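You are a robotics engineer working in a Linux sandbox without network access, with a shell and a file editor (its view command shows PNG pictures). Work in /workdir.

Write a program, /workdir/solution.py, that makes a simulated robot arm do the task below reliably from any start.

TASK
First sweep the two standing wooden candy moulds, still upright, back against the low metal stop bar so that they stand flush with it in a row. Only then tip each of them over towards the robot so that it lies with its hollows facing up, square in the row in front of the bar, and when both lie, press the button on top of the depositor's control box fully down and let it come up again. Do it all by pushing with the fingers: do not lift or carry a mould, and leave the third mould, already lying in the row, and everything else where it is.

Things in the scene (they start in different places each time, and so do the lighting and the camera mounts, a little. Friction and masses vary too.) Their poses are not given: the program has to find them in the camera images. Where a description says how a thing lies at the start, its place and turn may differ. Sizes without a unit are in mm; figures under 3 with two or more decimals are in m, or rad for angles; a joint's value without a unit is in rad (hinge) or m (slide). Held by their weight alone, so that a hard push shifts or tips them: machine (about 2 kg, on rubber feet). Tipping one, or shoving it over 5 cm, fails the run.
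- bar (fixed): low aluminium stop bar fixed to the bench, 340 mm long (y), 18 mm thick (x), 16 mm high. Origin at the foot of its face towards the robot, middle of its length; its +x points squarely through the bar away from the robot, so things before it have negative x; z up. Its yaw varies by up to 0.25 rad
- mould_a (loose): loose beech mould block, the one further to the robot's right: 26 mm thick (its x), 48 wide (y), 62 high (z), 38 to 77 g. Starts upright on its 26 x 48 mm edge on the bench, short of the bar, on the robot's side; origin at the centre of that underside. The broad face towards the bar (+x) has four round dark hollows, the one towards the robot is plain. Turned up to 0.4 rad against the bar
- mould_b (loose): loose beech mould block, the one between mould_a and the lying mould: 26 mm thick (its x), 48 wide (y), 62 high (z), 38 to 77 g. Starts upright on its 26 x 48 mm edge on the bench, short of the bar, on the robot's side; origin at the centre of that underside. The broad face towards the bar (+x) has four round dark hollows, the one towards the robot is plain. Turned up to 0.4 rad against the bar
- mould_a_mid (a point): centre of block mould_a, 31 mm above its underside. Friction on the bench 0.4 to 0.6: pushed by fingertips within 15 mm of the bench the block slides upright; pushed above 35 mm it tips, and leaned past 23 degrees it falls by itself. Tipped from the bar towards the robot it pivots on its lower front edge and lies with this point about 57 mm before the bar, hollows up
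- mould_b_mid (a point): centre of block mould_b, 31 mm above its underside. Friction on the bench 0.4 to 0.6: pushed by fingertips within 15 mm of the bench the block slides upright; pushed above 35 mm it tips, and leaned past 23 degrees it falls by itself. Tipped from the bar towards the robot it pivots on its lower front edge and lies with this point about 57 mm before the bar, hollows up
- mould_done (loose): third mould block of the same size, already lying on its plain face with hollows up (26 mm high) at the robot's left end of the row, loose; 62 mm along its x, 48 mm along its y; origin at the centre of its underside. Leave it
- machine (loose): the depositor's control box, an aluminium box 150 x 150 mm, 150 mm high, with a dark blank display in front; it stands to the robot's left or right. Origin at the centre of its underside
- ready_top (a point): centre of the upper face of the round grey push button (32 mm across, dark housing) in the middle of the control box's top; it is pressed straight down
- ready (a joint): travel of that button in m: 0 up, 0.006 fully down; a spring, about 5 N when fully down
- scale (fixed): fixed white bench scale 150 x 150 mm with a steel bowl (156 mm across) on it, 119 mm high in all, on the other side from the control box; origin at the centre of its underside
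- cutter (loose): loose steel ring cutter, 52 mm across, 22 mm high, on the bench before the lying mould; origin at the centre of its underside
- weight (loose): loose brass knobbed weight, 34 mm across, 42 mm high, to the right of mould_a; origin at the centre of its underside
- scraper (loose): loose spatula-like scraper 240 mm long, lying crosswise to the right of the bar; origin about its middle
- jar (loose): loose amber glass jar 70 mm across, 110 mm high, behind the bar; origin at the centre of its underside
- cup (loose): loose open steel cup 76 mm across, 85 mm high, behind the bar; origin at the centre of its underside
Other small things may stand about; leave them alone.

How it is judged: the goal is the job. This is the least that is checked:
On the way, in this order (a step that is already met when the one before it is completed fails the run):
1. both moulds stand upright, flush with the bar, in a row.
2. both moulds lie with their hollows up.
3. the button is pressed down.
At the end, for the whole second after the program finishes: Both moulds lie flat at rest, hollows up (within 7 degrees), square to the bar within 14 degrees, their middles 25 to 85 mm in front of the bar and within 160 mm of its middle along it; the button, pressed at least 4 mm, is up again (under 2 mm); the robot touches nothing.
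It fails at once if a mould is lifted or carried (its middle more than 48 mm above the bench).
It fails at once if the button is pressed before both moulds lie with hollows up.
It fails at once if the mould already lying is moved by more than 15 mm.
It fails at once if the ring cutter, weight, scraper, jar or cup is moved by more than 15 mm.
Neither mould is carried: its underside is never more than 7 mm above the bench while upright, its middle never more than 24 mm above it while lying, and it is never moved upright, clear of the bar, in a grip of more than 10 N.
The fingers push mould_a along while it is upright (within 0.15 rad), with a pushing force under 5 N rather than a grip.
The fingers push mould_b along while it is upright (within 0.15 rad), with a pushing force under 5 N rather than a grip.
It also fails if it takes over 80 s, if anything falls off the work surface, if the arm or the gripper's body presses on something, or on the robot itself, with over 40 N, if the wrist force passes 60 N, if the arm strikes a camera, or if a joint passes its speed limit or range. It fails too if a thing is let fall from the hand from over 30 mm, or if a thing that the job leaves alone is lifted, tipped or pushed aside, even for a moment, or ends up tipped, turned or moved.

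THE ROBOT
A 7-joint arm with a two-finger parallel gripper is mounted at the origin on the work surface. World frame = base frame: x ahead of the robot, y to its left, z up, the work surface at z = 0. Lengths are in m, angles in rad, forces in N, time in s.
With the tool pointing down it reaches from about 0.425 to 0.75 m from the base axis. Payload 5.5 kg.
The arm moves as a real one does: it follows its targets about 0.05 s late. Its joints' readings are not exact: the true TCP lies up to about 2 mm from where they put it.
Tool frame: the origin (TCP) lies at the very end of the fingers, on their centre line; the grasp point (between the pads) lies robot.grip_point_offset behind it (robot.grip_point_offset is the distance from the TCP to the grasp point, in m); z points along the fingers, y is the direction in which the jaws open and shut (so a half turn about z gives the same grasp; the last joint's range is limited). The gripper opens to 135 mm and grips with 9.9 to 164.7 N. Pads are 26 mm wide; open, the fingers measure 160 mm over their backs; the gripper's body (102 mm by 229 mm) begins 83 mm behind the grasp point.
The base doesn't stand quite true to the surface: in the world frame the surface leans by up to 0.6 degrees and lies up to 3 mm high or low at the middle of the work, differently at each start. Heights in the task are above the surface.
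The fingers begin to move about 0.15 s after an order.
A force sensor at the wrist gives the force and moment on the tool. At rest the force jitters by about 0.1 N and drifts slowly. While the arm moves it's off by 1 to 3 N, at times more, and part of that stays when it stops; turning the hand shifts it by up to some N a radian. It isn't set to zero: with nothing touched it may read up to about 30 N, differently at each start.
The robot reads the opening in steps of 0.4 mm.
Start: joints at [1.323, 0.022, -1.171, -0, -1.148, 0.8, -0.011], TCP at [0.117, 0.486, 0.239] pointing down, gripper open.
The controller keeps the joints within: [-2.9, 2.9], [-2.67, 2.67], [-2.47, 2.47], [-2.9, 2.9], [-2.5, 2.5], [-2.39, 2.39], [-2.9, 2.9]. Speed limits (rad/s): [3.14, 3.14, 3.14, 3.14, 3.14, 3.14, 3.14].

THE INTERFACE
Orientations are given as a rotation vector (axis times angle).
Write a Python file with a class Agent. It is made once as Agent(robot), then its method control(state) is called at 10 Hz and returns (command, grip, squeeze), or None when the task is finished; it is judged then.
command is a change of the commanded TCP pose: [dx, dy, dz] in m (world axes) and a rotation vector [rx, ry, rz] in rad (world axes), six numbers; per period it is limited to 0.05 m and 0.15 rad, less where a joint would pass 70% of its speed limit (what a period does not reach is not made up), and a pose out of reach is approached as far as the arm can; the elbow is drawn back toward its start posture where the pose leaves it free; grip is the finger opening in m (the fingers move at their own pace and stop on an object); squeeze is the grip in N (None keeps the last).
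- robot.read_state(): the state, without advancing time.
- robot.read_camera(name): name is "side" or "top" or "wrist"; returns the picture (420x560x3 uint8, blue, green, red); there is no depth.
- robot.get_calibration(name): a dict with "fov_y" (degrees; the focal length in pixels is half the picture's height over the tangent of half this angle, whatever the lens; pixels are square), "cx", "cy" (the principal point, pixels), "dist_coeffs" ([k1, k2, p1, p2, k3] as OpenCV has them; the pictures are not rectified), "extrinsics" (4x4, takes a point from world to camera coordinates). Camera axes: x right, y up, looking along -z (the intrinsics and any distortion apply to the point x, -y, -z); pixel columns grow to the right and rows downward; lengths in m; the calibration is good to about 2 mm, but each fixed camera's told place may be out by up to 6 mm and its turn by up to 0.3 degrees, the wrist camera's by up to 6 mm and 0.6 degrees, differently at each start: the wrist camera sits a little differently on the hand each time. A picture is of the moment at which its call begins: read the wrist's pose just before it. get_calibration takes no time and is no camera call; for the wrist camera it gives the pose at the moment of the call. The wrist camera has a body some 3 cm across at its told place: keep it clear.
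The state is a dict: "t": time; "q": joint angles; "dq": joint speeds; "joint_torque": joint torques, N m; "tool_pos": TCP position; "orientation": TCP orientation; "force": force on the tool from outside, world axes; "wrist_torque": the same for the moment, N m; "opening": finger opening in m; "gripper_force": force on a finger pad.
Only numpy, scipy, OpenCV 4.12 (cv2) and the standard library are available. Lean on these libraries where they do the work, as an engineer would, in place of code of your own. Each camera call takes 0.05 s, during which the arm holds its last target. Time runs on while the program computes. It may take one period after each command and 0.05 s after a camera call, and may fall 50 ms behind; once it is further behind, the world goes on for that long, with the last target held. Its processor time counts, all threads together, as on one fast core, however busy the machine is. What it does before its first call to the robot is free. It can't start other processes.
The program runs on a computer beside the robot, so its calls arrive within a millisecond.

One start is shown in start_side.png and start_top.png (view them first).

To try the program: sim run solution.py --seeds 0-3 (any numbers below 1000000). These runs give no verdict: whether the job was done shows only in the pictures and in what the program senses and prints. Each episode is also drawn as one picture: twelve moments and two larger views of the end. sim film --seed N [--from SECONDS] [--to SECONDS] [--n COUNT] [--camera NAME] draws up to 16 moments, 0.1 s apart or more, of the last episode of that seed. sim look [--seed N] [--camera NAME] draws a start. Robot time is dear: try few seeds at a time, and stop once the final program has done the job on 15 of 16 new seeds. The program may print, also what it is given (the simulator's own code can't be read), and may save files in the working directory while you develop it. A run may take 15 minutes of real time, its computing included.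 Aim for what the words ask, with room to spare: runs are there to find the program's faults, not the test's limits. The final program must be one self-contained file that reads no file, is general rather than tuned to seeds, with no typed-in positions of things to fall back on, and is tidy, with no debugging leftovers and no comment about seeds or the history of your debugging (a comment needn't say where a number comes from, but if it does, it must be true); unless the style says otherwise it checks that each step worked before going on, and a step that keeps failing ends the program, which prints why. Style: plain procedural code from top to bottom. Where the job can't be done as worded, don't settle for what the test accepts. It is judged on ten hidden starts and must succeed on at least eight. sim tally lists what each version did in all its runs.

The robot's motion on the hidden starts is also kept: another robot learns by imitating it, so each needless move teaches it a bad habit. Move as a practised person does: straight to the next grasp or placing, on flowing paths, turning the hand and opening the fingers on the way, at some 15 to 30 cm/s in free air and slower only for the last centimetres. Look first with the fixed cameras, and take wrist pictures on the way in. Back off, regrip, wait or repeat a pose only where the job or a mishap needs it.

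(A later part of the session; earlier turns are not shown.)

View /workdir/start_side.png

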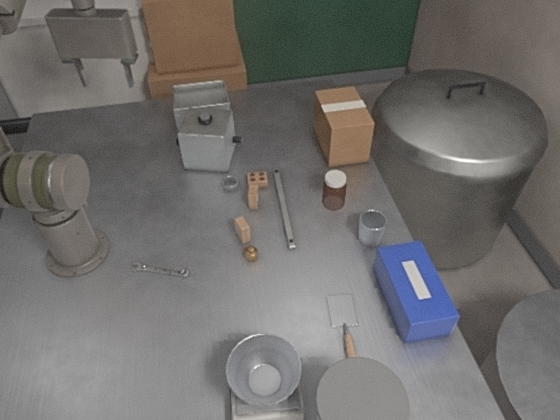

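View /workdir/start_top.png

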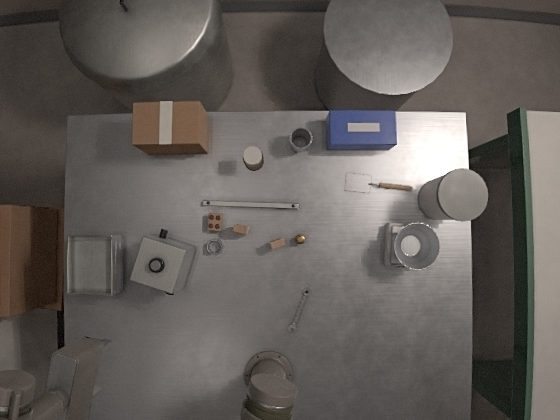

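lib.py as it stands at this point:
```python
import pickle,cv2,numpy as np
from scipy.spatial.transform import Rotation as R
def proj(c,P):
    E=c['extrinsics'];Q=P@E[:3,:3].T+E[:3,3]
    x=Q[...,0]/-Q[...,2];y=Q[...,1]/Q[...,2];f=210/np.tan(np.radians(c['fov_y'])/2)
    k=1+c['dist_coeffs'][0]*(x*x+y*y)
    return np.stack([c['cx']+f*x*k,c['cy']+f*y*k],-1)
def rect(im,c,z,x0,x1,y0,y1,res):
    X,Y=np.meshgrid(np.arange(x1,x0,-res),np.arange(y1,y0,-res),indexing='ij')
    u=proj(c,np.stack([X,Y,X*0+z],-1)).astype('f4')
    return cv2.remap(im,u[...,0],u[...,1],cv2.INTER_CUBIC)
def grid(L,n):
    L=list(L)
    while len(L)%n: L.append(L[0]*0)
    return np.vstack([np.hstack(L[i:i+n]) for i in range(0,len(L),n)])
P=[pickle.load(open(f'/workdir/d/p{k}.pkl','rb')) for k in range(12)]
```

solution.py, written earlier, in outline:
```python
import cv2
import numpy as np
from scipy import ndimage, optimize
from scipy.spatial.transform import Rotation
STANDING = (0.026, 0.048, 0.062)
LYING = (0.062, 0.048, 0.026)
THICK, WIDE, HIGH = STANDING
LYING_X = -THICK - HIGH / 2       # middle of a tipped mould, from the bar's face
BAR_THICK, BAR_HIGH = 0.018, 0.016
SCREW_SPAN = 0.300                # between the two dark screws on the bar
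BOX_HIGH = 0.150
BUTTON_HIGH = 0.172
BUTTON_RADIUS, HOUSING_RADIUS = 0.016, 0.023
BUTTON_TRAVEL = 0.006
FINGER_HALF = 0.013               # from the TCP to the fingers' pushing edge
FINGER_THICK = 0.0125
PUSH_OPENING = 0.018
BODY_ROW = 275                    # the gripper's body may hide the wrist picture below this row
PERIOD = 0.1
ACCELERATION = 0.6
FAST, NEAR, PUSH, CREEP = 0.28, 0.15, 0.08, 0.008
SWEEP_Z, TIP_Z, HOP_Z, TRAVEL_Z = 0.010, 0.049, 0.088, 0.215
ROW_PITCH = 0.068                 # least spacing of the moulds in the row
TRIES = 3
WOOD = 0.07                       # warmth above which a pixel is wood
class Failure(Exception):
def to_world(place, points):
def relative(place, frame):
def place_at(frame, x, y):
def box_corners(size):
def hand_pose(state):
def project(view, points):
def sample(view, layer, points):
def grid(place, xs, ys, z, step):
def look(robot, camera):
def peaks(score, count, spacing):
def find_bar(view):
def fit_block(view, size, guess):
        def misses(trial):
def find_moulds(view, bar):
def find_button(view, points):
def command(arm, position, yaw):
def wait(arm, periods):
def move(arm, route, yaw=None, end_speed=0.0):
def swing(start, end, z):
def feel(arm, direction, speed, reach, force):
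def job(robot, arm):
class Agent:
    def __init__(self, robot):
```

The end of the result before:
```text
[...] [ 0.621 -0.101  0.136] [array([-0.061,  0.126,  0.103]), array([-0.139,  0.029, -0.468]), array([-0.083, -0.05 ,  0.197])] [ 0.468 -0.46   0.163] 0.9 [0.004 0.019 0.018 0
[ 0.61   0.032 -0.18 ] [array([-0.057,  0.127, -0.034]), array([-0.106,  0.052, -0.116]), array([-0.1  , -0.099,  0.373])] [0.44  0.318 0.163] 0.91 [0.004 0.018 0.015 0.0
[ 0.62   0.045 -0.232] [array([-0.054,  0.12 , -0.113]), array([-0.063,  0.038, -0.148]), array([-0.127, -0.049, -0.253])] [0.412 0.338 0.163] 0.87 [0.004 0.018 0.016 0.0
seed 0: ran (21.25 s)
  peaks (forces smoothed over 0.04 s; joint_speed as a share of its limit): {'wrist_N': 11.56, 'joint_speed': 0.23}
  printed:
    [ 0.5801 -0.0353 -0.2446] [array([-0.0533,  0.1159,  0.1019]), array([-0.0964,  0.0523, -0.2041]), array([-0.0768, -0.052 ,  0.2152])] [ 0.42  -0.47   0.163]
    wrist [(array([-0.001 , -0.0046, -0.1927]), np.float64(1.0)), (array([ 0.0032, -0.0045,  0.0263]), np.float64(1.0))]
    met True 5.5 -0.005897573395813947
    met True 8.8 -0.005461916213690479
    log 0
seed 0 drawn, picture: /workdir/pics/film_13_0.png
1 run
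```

View /workdir/pics/film_13_0.png

```bash
cd /workdir; cat > lg.py <<'E'
import sys
from lib import *
import solution as S
log,pics=pickle.load(open(f'd/r{sys.argv[1]}.pkl','rb'))
np.set_printoptions(precision=1,suppress=True,linewidth=200,floatmode='fixed')
f0=log[0][0]['force']
t0,t1=(float(sys.argv[2]),float(sys.argv[3])) if len(sys.argv)>2 else (0,99)
for st,cp,cy in log:
    p,y=S.hand_pose(st)
    if t0<=st['t']<=t1: print('%.2f'%st['t'],p*1e3,(cp-p)*1e3,'%.3f %.3f'%(y,cy-y),st['force']-f0,'%.1f'%(st['opening']*1e3))
cv2.imwrite('a.png',grid([p[1] for p in pics],3))
E
python3 lg.py 0
```

View /workdir/a.png

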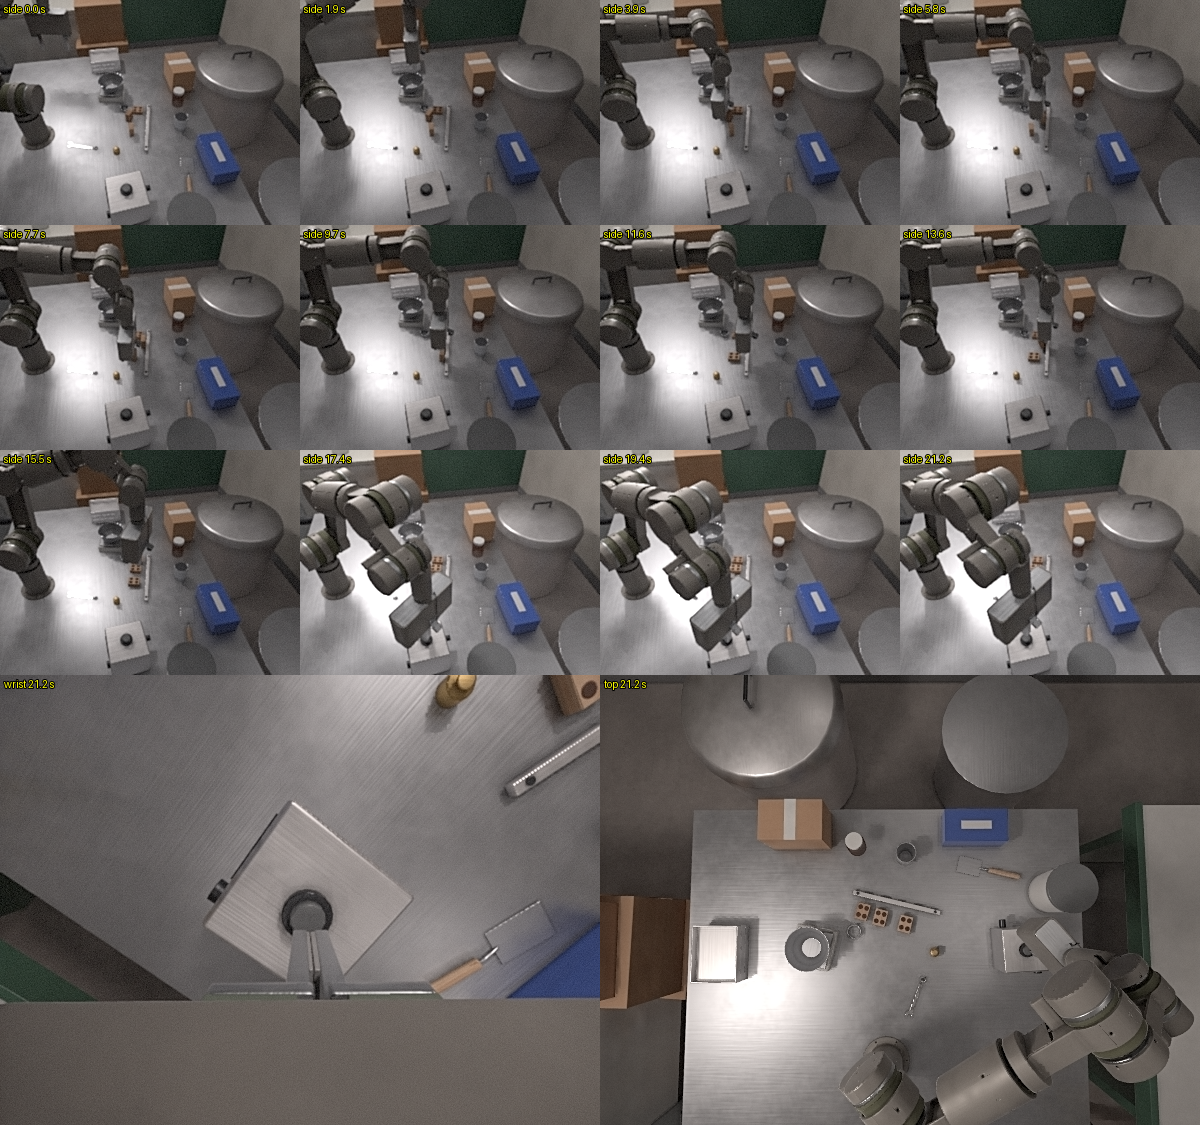

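```text
0.00 [117.2 485.7 238.0] [0.0 0.0 0.0] 1.334 0.000 [0.0 0.0 0.0] 135.3
0.15 [117.9 485.5 238.0] [ 2.2 -0.9 -0.3] 1.333 -0.008 [-0.5  0.3  0.1] 135.3
0.25 [123.4 484.0 237.9] [ 4.8 -2.2 -1.1] 1.313 -0.016 [-0.4  0.3 -0.2] 130.8
0.35 [134.9 479.7 237.1] [ 7.1 -2.8 -1.8] 1.276 -0.022 [-0.5  1.2  0.8] 113.1
0.45 [152.5 474.5 235.4] [ 8.9 -4.5 -2.1] 1.224 -0.028 [-0.1  0.4  0.5] 93.5
0.55 [174.9 466.6 233.1] [11.1 -5.3 -2.4] 1.159 -0.033 [-0.4  0.8 -0.9] 73.1
0.65 [200.0 456.4 230.9] [11.6 -5.4 -2.4] 1.083 -0.037 [-0.2  1.3  0.1] 53.2
0.75 [225.3 444.7 229.5] [11.4 -5.5 -2.7] 0.997 -0.041 [-1.0 -0.3  0.4] 32.8
0.85 [249.7 431.7 228.8] [11.4 -5.6 -3.1] 0.904 -0.044 [ 0.7 -0.7  0.0] 20.0
0.95 [273.4 417.4 228.6] [11.4 -5.8 -3.6] 0.804 -0.046 [-0.1 -0.5 -0.7] 18.1
1.05 [296.1 401.6 228.6] [11.5 -5.8 -3.6] 0.700 -0.048 [ 0.5  0.2 -0.1] 18.1
1.15 [317.8 384.7 228.5] [11.7 -5.8 -3.5] 0.594 -0.049 [1.5 0.4 0.4] 18.1
1.25 [338.9 367.0 227.6] [11.5 -6.3 -2.6] 0.486 -0.049 [ 0.4 -0.1  0.1] 18.1
1.35 [358.9 348.0 226.7] [11.4 -6.7 -1.7] 0.380 -0.048 [ 0.2  0.4 -1.3] 18.1
1.45 [377.8 328.1 225.8] [11.3 -7.1 -0.8] 0.276 -0.047 [ 0.7 -1.2 -0.3] 18.1
1.55 [396.0 307.4 225.5] [10.8 -7.8 -0.6] 0.177 -0.044 [ 0.7  0.3 -0.1] 18.1
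1.65 [413.0 285.7 225.2] [10.2 -8.5 -0.9] 0.085 -0.041 [1.3 0.3 0.3] 18.1
1.75 [428.5 263.0 224.5] [ 9.9 -8.9 -1.2] -0.000 -0.037 [ 0.8  0.2 -0.7] 18.1
1.85 [442.6 239.4 223.8] [ 9.7 -9.3 -1.9] -0.075 -0.032 [ 1.4 -0.9 -0.5] 18.1
1.95 [455.5 215.2 223.2] [ 9.3 -9.8 -3.0] -0.138 -0.027 [ 1.9 -0.5 -0.7] 18.1
2.05 [467.7 190.7 222.1] [  8.9 -10.2  -4.1] -0.193 -0.015 [ 1.8 -0.8 -0.0] 18.1
2.15 [478.6 167.8 220.1] [ 8.1 -8.7 -3.7] -0.227 -0.008 [ 0.4 -0.4 -0.5] 18.1
2.25 [486.3 149.1 217.2] [ 8.0 -6.0 -2.2] -0.245 0.000 [ 0.9 -1.2  0.4] 18.1
2.40 [493.0 136.0 214.8] [ 4.9 -4.8 -3.0] -0.247 0.002 [ 0.2 -0.3 -0.7] 18.1
2.50 [498.2 126.2 209.6] [-1.9 -5.1 -5.6] -0.246 0.001 [ 1.2 -1.0 -0.5] 18.1
2.60 [497.0 117.7 198.4] [-6.1 -4.5 -5.1] -0.246 0.001 [ 1.3 -1.3 -0.3] 18.1
2.70 [490.6 108.5 185.3] [-7.3 -5.8 -6.8] -0.246 0.001 [ 0.7 -0.5 -0.4] 18.1
2.80 [481.7  96.3 168.3] [-8.2 -7.1 -8.7] -0.245 0.001 [ 1.5 -1.0 -0.5] 18.1
2.90 [471.4  82.2 148.8] [-8.3 -7.4 -9.1] -0.246 0.001 [ 1.2 -1.4  0.3] 18.1
3.00 [461.7  69.0 130.0] [-7.1 -6.0 -7.8] -0.246 0.001 [ 0.1 -2.2 -0.1] 18.1
3.10 [454.6  59.3 111.9] [-5.1 -4.0 -8.8] -0.246 0.001 [ 1.3 -0.5  0.5] 18.1
3.20 [448.5  53.8  93.2] [-0.6 -1.5 -7.7] -0.246 0.002 [-0.6 -1.6 -0.3] 18.1
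3.30 [448.2  52.2  78.4] [ 0.1 -0.4 -7.8] -0.246 0.001 [ 0.3 -1.3 -0.6] 18.1
3.40 [450.5  52.3  65.8] [-1.7 -0.6 -9.6] -0.245 0.001 [ 0.3 -1.2  0.8] 18.1
3.50 [450.8  52.2  50.8] [-1.4 -0.6 -9.1] -0.245 0.000 [ 0.9 -0.5 -0.3] 18.1
3.60 [450.7  52.0  35.5] [-0.8 -0.6 -8.1] -0.245 0.000 [ 0.2 -1.1 -1.0] 18.1
3.70 [450.8  51.8  22.3] [-0.3 -0.5 -5.5] -0.245 0.000 [ 0.6 -1.1 -0.3] 18.1
3.80 [452.6  51.1  13.8] [ 2.1 -0.9 -3.2] -0.245 -0.000 [ 1.0 -1.3  0.6] 18.1
3.90 [456.3  49.3   7.4] [ 6.0 -1.0  2.6] -0.245 -0.000 [-0.7 -1.3 -2.0] 18.1
4.00 [466.7  47.4   7.3] [ 2.9 -1.4  2.7] -0.245 0.000 [ 0.7 -0.4 -0.3] 18.1
4.10 [474.3  44.9   8.7] [ 2.6 -1.5  1.3] -0.245 0.000 [ 0.5 -1.2 -0.2] 18.1
4.20 [481.4  42.1   9.5] [ 2.7 -1.5  0.5] -0.245 0.000 [ 0.7 -1.0  0.1] 18.1
4.30 [488.7  39.4  10.0] [ 2.7 -1.5  0.0] -0.245 0.000 [ 0.8 -1.1 -0.4] 18.1
4.40 [495.9  36.8  10.2] [ 2.7 -1.5 -0.2] -0.245 0.000 [-0.1 -0.8 -0.4] 18.1
4.50 [503.1  34.1  10.4] [ 2.7 -1.5 -0.4] -0.245 0.000 [ 0.6 -1.0 -0.3] 18.1
4.60 [510.3  31.4  10.5] [ 2.8 -1.5 -0.5] -0.245 0.000 [ 0.6 -0.7 -0.2] 18.1
4.70 [517.5  28.7  10.5] [ 2.8 -1.5 -0.5] -0.245 0.000 [ 0.2 -1.1  0.1] 18.1
4.80 [524.7  26.0  10.5] [ 2.8 -1.5 -0.5] -0.245 0.000 [ 0.1 -1.0 -0.6] 18.1
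4.90 [532.0  23.3  10.5] [ 2.9 -1.5 -0.5] -0.245 0.000 [ 0.6 -1.1 -0.3] 18.1
5.00 [539.0  20.7  10.5] [ 2.6 -1.4 -0.5] -0.245 0.000 [ 0.5 -1.2 -0.3] 18.1
5.10 [544.1  18.8  10.5] [ 1.0 -0.8 -0.5] -0.245 0.000 [ 0.4 -1.0 -0.4] 18.1
5.20 [545.9  18.1  10.5] [ 0.0 -0.3 -0.5] -0.245 0.000 [ 0.0 -1.3  0.2] 18.1
5.30 [546.2  18.0  10.5] [ 0.5 -0.4 -0.5] -0.245 0.000 [ 0.1 -1.0  0.2] 18.1
5.40 [547.1  17.9  10.5] [ 0.3 -0.5 -0.5] -0.245 -0.000 [ 0.2 -0.9 -0.4] 18.1
5.50 [547.2  17.7  10.5] [ 1.0 -0.5 -0.5] -0.244 -0.000 [-3.1 -0.2  2.5] 18.1
5.60 [547.2  17.7  10.5] [-2.0  0.3  1.4] -0.244 -0.000 [-1.9 -0.9  0.6] 18.1
5.70 [546.3  17.7  14.9] [-6.2  1.5  3.0] -0.244 -0.000 [ 1.4 -1.6 -0.5] 18.1
5.80 [542.9  17.6  22.8] [-4.5  2.1  4.9] -0.247 0.002 [ 1.7 -0.9  0.0] 18.1
5.90 [535.7  18.1  33.0] [ 0.2  2.1 10.0] -0.247 0.002 [-0.3 -2.2 -0.8] 18.1
6.00 [533.0  19.5  51.1] [ 0.0  1.5 10.3] -0.246 0.002 [ 1.5 -0.4 -0.1] 18.1
6.10 [531.3  20.5  69.1] [-1.0  0.5  6.1] -0.245 0.001 [ 1.0 -0.3  0.5] 18.1
6.20 [527.1  20.2  81.5] [-3.3 -3.8  3.7] -0.246 0.001 [ 0.7 -0.4 -0.2] 18.1
6.30 [521.1  14.5  91.0] [-6.5 -6.7 -3.0] -0.242 -0.003 [ 1.4 -0.9  1.8] 18.1
6.40 [507.8   3.8  92.3] [-4.4 -7.4 -4.3] -0.242 -0.003 [-0.1 -1.1 -0.4] 18.1
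6.50 [494.1 -10.1  91.6] [-6.0 -9.0 -3.6] -0.242 -0.002 [ 0.1 -1.3 -0.4] 18.1
6.60 [478.5 -25.9  91.6] [-5.9 -8.9 -3.6] -0.243 -0.002 [ 0.4 -1.7 -0.1] 18.1
6.70 [464.7 -39.6  91.3] [-3.8 -7.1 -4.0] -0.243 -0.001 [ 1.4 -1.1  0.3] 18.1
6.80 [454.7 -50.7  87.5] [-3.3 -6.1 -6.8] -0.243 -0.001 [ 0.2 -1.2  0.1] 18.1
6.90 [447.3 -57.9  77.1] [ -0.1  -3.9 -10.1] -0.244 -0.001 [ 0.6 -1.4  2.0] 18.1
7.00 [443.7 -60.5  63.2] [  3.7  -2.1 -11.3] -0.244 -0.001 [-1.1 -0.9 -0.1] 18.1
7.10 [447.8 -61.6  49.1] [  0.3  -1.2 -11.8] -0.244 -0.001 [ 1.2 -0.6  0.9] 18.1
7.20 [448.9 -62.0  33.2] [-0.1 -1.0 -9.8] -0.244 -0.001 [ 0.6 -0.6 -0.1] 18.1
7.30 [449.3 -62.4  20.2] [ 0.5 -0.9 -6.0] -0.244 -0.000 [ 0.6 -1.5 -0.7] 18.1
7.40 [451.1 -63.2  11.4] [ 5.1 -1.7 -1.3] -0.244 -0.000 [ 0.9 -1.0  0.5] 18.1
7.50 [457.7 -65.0   7.1] [ 6.1 -1.7  2.9] -0.245 -0.000 [-0.1 -0.6 -0.6] 18.1
7.60 [469.1 -67.6   8.3] [ 2.3 -1.1  1.7] -0.245 0.000 [ 1.3 -0.8 -0.4] 18.1
7.70 [476.3 -69.4   9.3] [ 2.7 -1.1  0.7] -0.245 0.000 [ 0.3 -0.6 -0.6] 18.1
7.80 [483.8 -71.3   9.8] [ 2.8 -1.1  0.2] -0.245 0.000 [ 0.6 -0.5 -0.3] 18.1
7.90 [491.4 -73.2  10.2] [ 2.8 -1.1 -0.2] -0.245 0.000 [ 0.5 -0.4  0.0] 18.1
8.00 [499.0 -75.1  10.3] [ 2.8 -1.1 -0.3] -0.245 0.000 [-0.1 -1.0 -0.1] 18.1
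8.10 [506.5 -77.0  10.4] [ 2.9 -1.1 -0.4] -0.245 0.000 [ 0.6 -0.6 -0.0] 18.1
8.20 [514.0 -78.9  10.5] [ 2.8 -1.1 -0.5] -0.245 0.000 [ 0.0 -0.9 -0.0] 18.1
8.30 [519.5 -80.2  10.5] [ 0.9 -0.6 -0.5] -0.245 0.000 [ 0.8 -1.2 -0.0] 18.1
8.40 [521.2 -80.7  10.5] [-0.0 -0.4 -0.5] -0.245 0.000 [-0.1 -1.1  0.7] 18.1
8.50 [521.5 -80.8  10.5] [ 0.5 -0.5 -0.5] -0.245 0.000 [-0.0 -0.9  0.6] 18.1
8.60 [522.4 -81.0  10.5] [ 0.3 -0.5 -0.5] -0.245 -0.000 [ 0.4 -1.3 -0.3] 18.1
8.70 [522.9 -81.1  10.5] [ 0.6 -0.5 -0.5] -0.245 -0.000 [-1.7 -0.4  1.7] 18.1
8.80 [523.0 -81.2  10.5] [ 1.3 -0.7 -0.5] -0.244 -0.000 [-4.0 -0.8  3.2] 18.1
8.90 [523.0 -81.2  10.5] [-1.5  0.1  1.4] -0.245 -0.000 [-3.3 -1.1  1.1] 18.1
9.00 [522.5 -81.1  14.4] [-5.7  1.2  2.9] -0.245 -0.000 [-0.7 -1.2 -0.6] 18.1
9.10 [520.2 -80.8  21.0] [-4.0  0.9  5.0] -0.245 -0.000 [ 1.3 -1.4  0.1] 18.1
9.20 [514.9 -79.9  30.4] [1.0 0.1 9.4] -0.245 -0.000 [ 0.0 -1.5 -1.3] 18.1
9.30 [514.8 -79.9  47.8] [ 0.6  0.2 10.0] -0.245 -0.000 [ 0.7 -1.3 -0.9] 18.1
9.40 [515.4 -80.0  65.7] [-0.1  0.4  6.3] -0.245 -0.000 [-0.0 -1.3  0.8] 18.1
9.50 [517.9 -80.4  80.0] [ 1.8 -0.3  3.1] -0.245 -0.000 [-0.0 -0.8 -0.8] 18.1
9.60 [525.2 -81.6  91.2] [ 5.3 -1.8 -3.4] -0.245 -0.000 [ 0.5 -1.5  1.6] 18.1
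9.70 [536.4 -83.5  93.9] [ 7.0 -3.1 -5.9] -0.245 -0.000 [ 0.8 -0.2  0.0] 18.1
9.80 [548.2 -86.2  93.8] [ 5.2 -3.0 -5.8] -0.246 0.001 [ 1.0 -1.0  0.2] 18.1
9.95 [558.2 -88.9  92.2] [ 5.8 -2.9 -4.2] -0.244 -0.000 [-0.6 -0.7 -0.2] 18.1
10.05 [570.7 -92.2  91.5] [ 6.8 -2.9 -3.5] -0.245 0.000 [ 0.4 -0.1 -0.3] 18.1
10.15 [582.9 -95.3  89.5] [ 4.6 -2.3 -5.2] -0.245 0.000 [ 1.3 -0.5 -0.0] 18.1
10.25 [588.7 -96.9  82.3] [ 2.5 -1.6 -8.2] -0.245 0.000 [-0.3 -0.8 -0.8] 18.1
10.35 [590.8 -97.7  72.7] [  0.5  -0.9 -11.1] -0.245 0.000 [ 0.8 -1.8  0.8] 18.1
10.45 [591.6 -97.9  60.7] [-1.2 -0.4 -8.0] -0.245 0.000 [ 0.7 -0.4 -0.7] 18.1
10.55 [587.4 -97.2  49.8] [-3.2  0.4 -0.8] -0.245 0.000 [ 0.9 -1.0 -1.4] 18.1
10.65 [581.6 -96.2  46.1] [-3.3  0.9  2.9] -0.245 0.000 [ 1.3 -1.4 -0.2] 18.1
10.75 [575.3 -95.1  47.3] [-2.7  1.2  1.7] -0.245 0.000 [ 0.3 -1.3  0.4] 18.1
10.85 [569.5 -94.1  48.4] [-2.7  1.6  0.6] -0.245 0.000 [ 0.5 -1.2 -0.0] 18.1
10.95 [563.7 -93.0  49.1] [-2.7  2.0 -0.1] -0.246 0.001 [ 1.4 -1.3 -0.1] 18.1
11.05 [557.7 -91.8  49.4] [-2.5  2.2 -0.4] -0.247 0.002 [ 1.3 -1.2  0.1] 18.1
11.15 [551.9 -89.8  49.5] [-2.4  1.7 -0.5] -0.246 0.002 [ 0.2 -1.1 -0.4] 18.1
11.25 [547.5 -88.1  49.6] [-0.9  0.7 -0.6] -0.246 0.001 [ 0.2 -1.0 -0.1] 18.1
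11.35 [546.6 -87.5  49.8] [ 1.1 -0.2  1.4] -0.245 0.000 [-0.2 -0.9 -1.3] 18.1
11.45 [550.4 -88.1  54.2] [ 0.7 -0.5  3.8] -0.245 0.000 [ 0.8 -1.4 -1.9] 18.1
11.55 [555.6 -89.0  65.7] [ 0.9 -0.9  3.3] -0.245 0.000 [ 0.4 -0.9 -0.2] 18.1
11.65 [561.4 -89.5  77.1] [1.1 0.1 2.4] -0.244 -0.000 [ 1.0 -1.3  0.6] 18.1
11.75 [566.6 -85.6  85.9] [2.2 3.2 0.6] -0.245 0.001 [ 1.0 -2.3  0.4] 18.1
11.85 [570.2 -76.0  89.3] [ 3.2  4.6 -1.3] -0.245 0.001 [ 0.1 -1.8  0.5] 18.1
11.95 [575.5 -62.9  89.1] [ 3.1  6.0 -1.1] -0.245 0.000 [ 1.8 -1.7 -0.5] 18.1
12.05 [581.8 -45.7  88.6] [ 3.6  8.0 -0.6] -0.245 0.000 [ 0.6 -1.1 -0.8] 18.1
12.15 [588.6 -26.5  88.5] [ 3.5  7.5 -0.5] -0.244 -0.000 [ 1.6 -1.3 -0.4] 18.1
12.25 [594.5 -10.2  88.5] [ 2.6  5.0 -0.5] -0.244 -0.001 [ 0.6 -0.0  0.0] 18.1
12.35 [598.8   1.2  88.5] [ 1.6  2.9 -0.5] -0.244 -0.001 [ 0.9 -0.4  0.0] 18.1
12.50 [602.7   7.0  88.5] [ 2.5  0.9 -0.5] -0.244 -0.000 [ 0.5 -0.9 -0.1] 18.1
12.60 [608.7   7.8  88.3] [ 2.7 -4.1 -1.0] -0.245 0.000 [1.0 0.7 0.2] 18.1
12.70 [614.1   5.2  84.8] [ 1.6 -4.7 -4.0] -0.243 -0.002 [ 1.1 -1.1  0.5] 18.1
12.80 [615.2   2.9  78.7] [ 0.7 -2.6 -8.0] -0.243 -0.001 [ 0.7 -0.7  1.3] 18.1
12.90 [616.8   2.1  68.1] [-0.9 -1.8 -9.4] -0.244 -0.001 [ 0.8 -1.1  0.1] 18.1
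13.00 [615.5   1.8  56.6] [-1.5 -1.0 -5.5] -0.244 -0.001 [ 1.2 -1.4  0.3] 18.1
13.10 [610.7   1.8  47.1] [-3.2  0.6  1.9] -0.244 -0.001 [ 0.4 -0.5 -2.2] 18.1
13.20 [605.2   1.8  45.6] [-3.2  1.9  3.4] -0.244 -0.001 [ 0.7 -1.1 -0.0] 18.1
13.30 [599.2   2.3  47.2] [-2.8  2.9  1.8] -0.247 0.003 [ 0.8 -1.7 -0.3] 18.1
13.40 [593.6   4.2  48.3] [-2.9  2.4  0.7] -0.247 0.002 [ 0.6 -1.2  0.0] 18.1
13.50 [588.0   6.3  49.0] [-2.9  1.7 -0.0] -0.246 0.002 [ 0.5 -0.7  0.2] 18.1
13.60 [582.2   8.4  49.3] [-2.7  1.0 -0.3] -0.246 0.001 [ 0.8 -1.1 -0.2] 18.1
13.70 [576.5  10.2  49.5] [-2.5  0.6 -0.5] -0.245 0.000 [ 0.8 -1.2 -0.1] 18.1
13.80 [572.3  11.4  49.6] [-1.0  0.0 -0.6] -0.245 -0.000 [ 0.5 -1.2  0.2] 18.1
13.90 [571.2  11.8  50.5] [ 0.1 -0.4  1.3] -0.244 -0.000 [ 0.2 -0.7  0.3] 18.1
14.00 [571.0  11.8  52.2] [ 0.2 -0.4  5.9] -0.244 -0.000 [ 0.4 -0.5 -1.0] 18.1
14.10 [570.9  11.8  61.1] [ 0.4 -0.4  8.1] -0.244 -0.000 [ 0.2 -0.7  0.1] 18.1
14.20 [571.1  11.8  76.3] [ 0.2 -0.4  8.6] -0.244 -0.000 [ 0.5 -0.8 -0.5] 18.1
14.30 [571.6  11.8  95.0] [-0.3 -0.4  8.7] -0.244 -0.000 [ 0.7 -0.7  0.0] 18.1
14.40 [572.0  11.9 112.9] [-0.7 -0.4  6.1] -0.244 -0.000 [ 1.3 -2.0  0.2] 18.1
14.55 [571.6  11.9 128.7] [-0.3 -0.4  7.9] -0.246 -0.001 [ 1.0 -1.1 -1.9] 18.1
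14.65 [571.1  11.8 148.7] [ 0.1 -0.6 10.6] -0.252 -0.004 [ 0.6 -1.2 -0.6] 13.6
14.75 [570.9  11.6 171.7] [-0.9 -4.3  9.7] -0.259 -0.009 [ 0.9 -0.6 -0.1] 1.9
14.85 [568.6   5.1 192.5] [-2.2 -9.1  7.9] -0.273 -0.013 [ 0.6 -0.4 -0.4] 0.4
14.95 [564.0 -10.1 207.8] [ -3.3 -12.3   4.1] -0.296 -0.012 [ 0.5 -1.0  0.4] 0.4
15.05 [558.2 -30.5 216.0] [ -4.1 -13.0  -0.0] -0.319 -0.013 [ 0.0 -1.6  0.6] 0.4
15.15 [552.3 -53.3 221.3] [ -5.6 -13.6  -4.7] -0.346 -0.014 [ 0.3 -0.5  0.6] 0.4
15.25 [542.8 -77.9 222.3] [ -4.1 -14.9  -5.1] -0.375 -0.015 [ 1.0 -0.6 -0.3] 0.4
15.35 [ 533.3 -103.8  222.8] [ -2.8 -15.1  -5.1] -0.407 -0.016 [ 0.9 -1.6 -0.9] 0.4
15.45 [ 525.6 -130.1  223.3] [ -3.3 -15.0  -5.1] -0.441 -0.016 [ 1.3 -0.4  0.5] 0.4
15.55 [ 517.6 -156.2  223.8] [ -3.5 -15.0  -5.1] -0.475 -0.017 [ 0.5 -2.0 -0.4] 0.4
15.65 [ 509.1 -182.1  223.9] [ -3.2 -15.2  -4.6] -0.511 -0.017 [ 1.5 -2.3 -0.6] 0.4
15.75 [ 499.7 -207.7  224.3] [ -2.0 -15.8  -4.5] -0.547 -0.017 [ 1.5 -1.5 -0.1] 0.4
15.85 [ 492.0 -233.8  225.3] [ -2.5 -15.8  -4.9] -0.583 -0.017 [ 1.4 -1.3 -0.3] 0.4
15.95 [ 484.1 -259.9  226.1] [ -2.8 -15.9  -5.1] -0.619 -0.017 [ 0.7 -1.0 -0.2] 0.4
16.05 [ 476.1 -285.9  226.7] [ -2.9 -16.0  -5.2] -0.653 -0.016 [ 0.7 -1.9  0.0] 0.4
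16.15 [ 468.1 -312.0  227.3] [ -3.1 -16.0  -5.3] -0.686 -0.015 [ 1.4 -1.3 -0.9] 0.4
16.25 [ 460.1 -338.0  227.9] [ -3.4 -16.1  -5.4] -0.718 -0.014 [ 1.0 -2.2  0.1] 0.4
16.35 [ 452.1 -364.1  228.6] [ -3.6 -16.2  -5.5] -0.747 -0.013 [ 0.5 -2.2 -0.1] 0.4
16.45 [ 444.2 -390.2  229.2] [ -3.8 -16.2  -5.6] -0.773 -0.012 [ 0.0 -2.1 -0.0] 0.4
16.55 [ 436.5 -415.4  229.8] [ -3.7 -15.3  -5.7] -0.796 -0.010 [ 0.2 -1.2 -0.2] 0.4
16.65 [ 429.9 -436.8  230.3] [ -2.9 -12.6  -5.8] -0.816 -0.008 [ 0.6 -1.8 -0.0] 0.4
16.75 [ 425.6 -451.6  229.9] [-1.8 -7.8 -5.2] -0.830 -0.006 [ 0.1 -1.7  0.1] 0.4
16.85 [ 423.0 -461.1  228.5] [-1.6 -5.9 -3.7] -0.840 -0.004 [ 0.6 -1.6  0.4] 0.4
16.95 [ 420.5 -469.4  227.3] [-1.5 -5.2 -2.3] -0.846 -0.002 [ 0.4 -2.1 -0.5] 0.4
17.10 [ 419.1 -473.9  226.2] [-0.1 -0.7 -4.3] -0.848 0.001 [ 0.6 -1.4  0.9] 0.4
17.20 [ 418.3 -473.0  220.3] [ 0.7 -1.7 -7.2] -0.848 0.000 [ 0.2 -1.4  0.6] 0.4
17.30 [ 419.1 -473.9  205.0] [-0.1 -0.7 -5.7] -0.847 -0.000 [ 0.1 -1.7 -0.3] 0.4
17.40 [ 419.1 -473.8  191.2] [-0.1 -0.8 -2.0] -0.847 -0.000 [ 0.0 -1.7 -0.9] 0.4
17.50 [ 419.3 -474.1  184.8] [-0.3 -0.5  0.2] -0.847 -0.000 [ 0.2 -2.0 -0.9] 0.4
17.60 [ 419.5 -474.3  183.6] [-0.5 -0.3  0.2] -0.847 -0.000 [ 0.1 -1.9 -0.9] 0.4
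17.70 [ 419.7 -474.5  183.4] [-0.7 -0.1 -0.8] -0.847 -0.000 [-0.1 -1.7 -0.4] 0.4
17.80 [ 419.8 -474.6  182.6] [-0.8  0.0 -1.2] -0.847 -0.000 [ 0.0 -1.4 -0.1] 0.4
17.90 [ 419.8 -474.6  181.4] [-0.8  0.0 -1.2] -0.847 -0.000 [ 0.2 -1.2 -0.4] 0.4
18.00 [ 419.5 -474.9  180.2] [-0.5  0.2 -1.2] -0.848 0.000 [ 0.2 -1.3  0.1] 0.4
18.10 [ 419.4 -475.0  179.0] [-0.4  0.3 -1.2] -0.848 0.000 [ 0.5 -1.6  0.2] 0.4
18.20 [ 419.0 -474.5  177.7] [-0.0 -0.1 -1.1] -0.848 0.000 [ 0.2 -1.6 -0.4] 0.4
18.30 [ 419.0 -474.5  176.5] [ 0.0 -0.1 -1.1] -0.848 0.000 [ 0.8 -1.8  0.0] 0.4
18.40 [ 419.0 -474.5  175.3] [ 0.0 -0.1 -1.1] -0.848 0.000 [ 0.5 -1.8 -0.0] 0.4
18.50 [ 419.0 -474.5  174.1] [ 0.0 -0.1 -1.1] -0.848 0.000 [ 0.4 -1.9  0.2] 0.4
18.60 [ 419.0 -474.5  172.9] [ 0.1 -0.2 -1.1] -0.848 0.000 [ 0.3 -1.6  0.3] 0.4
18.70 [ 419.0 -474.5  171.8] [ 0.1 -0.2 -1.2] -0.848 0.000 [ 0.4 -1.4  1.7] 0.4
18.80 [ 419.0 -474.5  170.7] [ 0.1 -0.2 -1.3] -0.848 0.000 [ 0.2 -0.9  2.3] 0.4
18.90 [ 419.0 -474.4  169.5] [ 0.1 -0.2 -1.3] -0.848 0.000 [ 0.6 -1.2  2.9] 0.4
19.00 [ 419.0 -474.4  168.3] [ 0.1 -0.2 -1.3] -0.848 0.000 [ 0.4 -1.5  3.6] 0.4
19.10 [ 419.0 -474.4  167.1] [ 0.1 -0.2 -1.3] -0.848 0.000 [ 0.8 -1.1  4.5] 0.4
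19.20 [ 419.0 -474.5  166.2] [ 0.1 -0.2 -1.6] -0.848 0.000 [-0.1  0.4 13.5] 0.4
19.30 [ 419.0 -474.5  166.3] [ 0.0 -0.2  2.3] -0.848 0.000 [-0.4  0.5 10.6] 0.4
19.40 [ 419.6 -475.2  170.4] [-0.5  0.5  7.2] -0.848 0.000 [-0.4 -1.1  0.2] 0.4
19.50 [ 419.5 -475.1  184.3] [-0.5  0.5  7.0] -0.848 0.000 [ 0.6 -1.3 -0.6] 0.4
19.60 [ 419.7 -475.3  201.3] [-0.7  0.7  2.9] -0.848 0.000 [ 1.0 -1.4  0.3] 0.4
19.70 [ 419.4 -475.0  212.3] [-0.4  0.3 -0.0] -0.848 0.000 [ 0.4 -1.9  0.4] 0.4
19.80 [ 418.9 -474.4  216.4] [ 0.1 -0.3 -1.4] -0.848 0.000 [ 0.3 -1.3  0.4] 0.4
```

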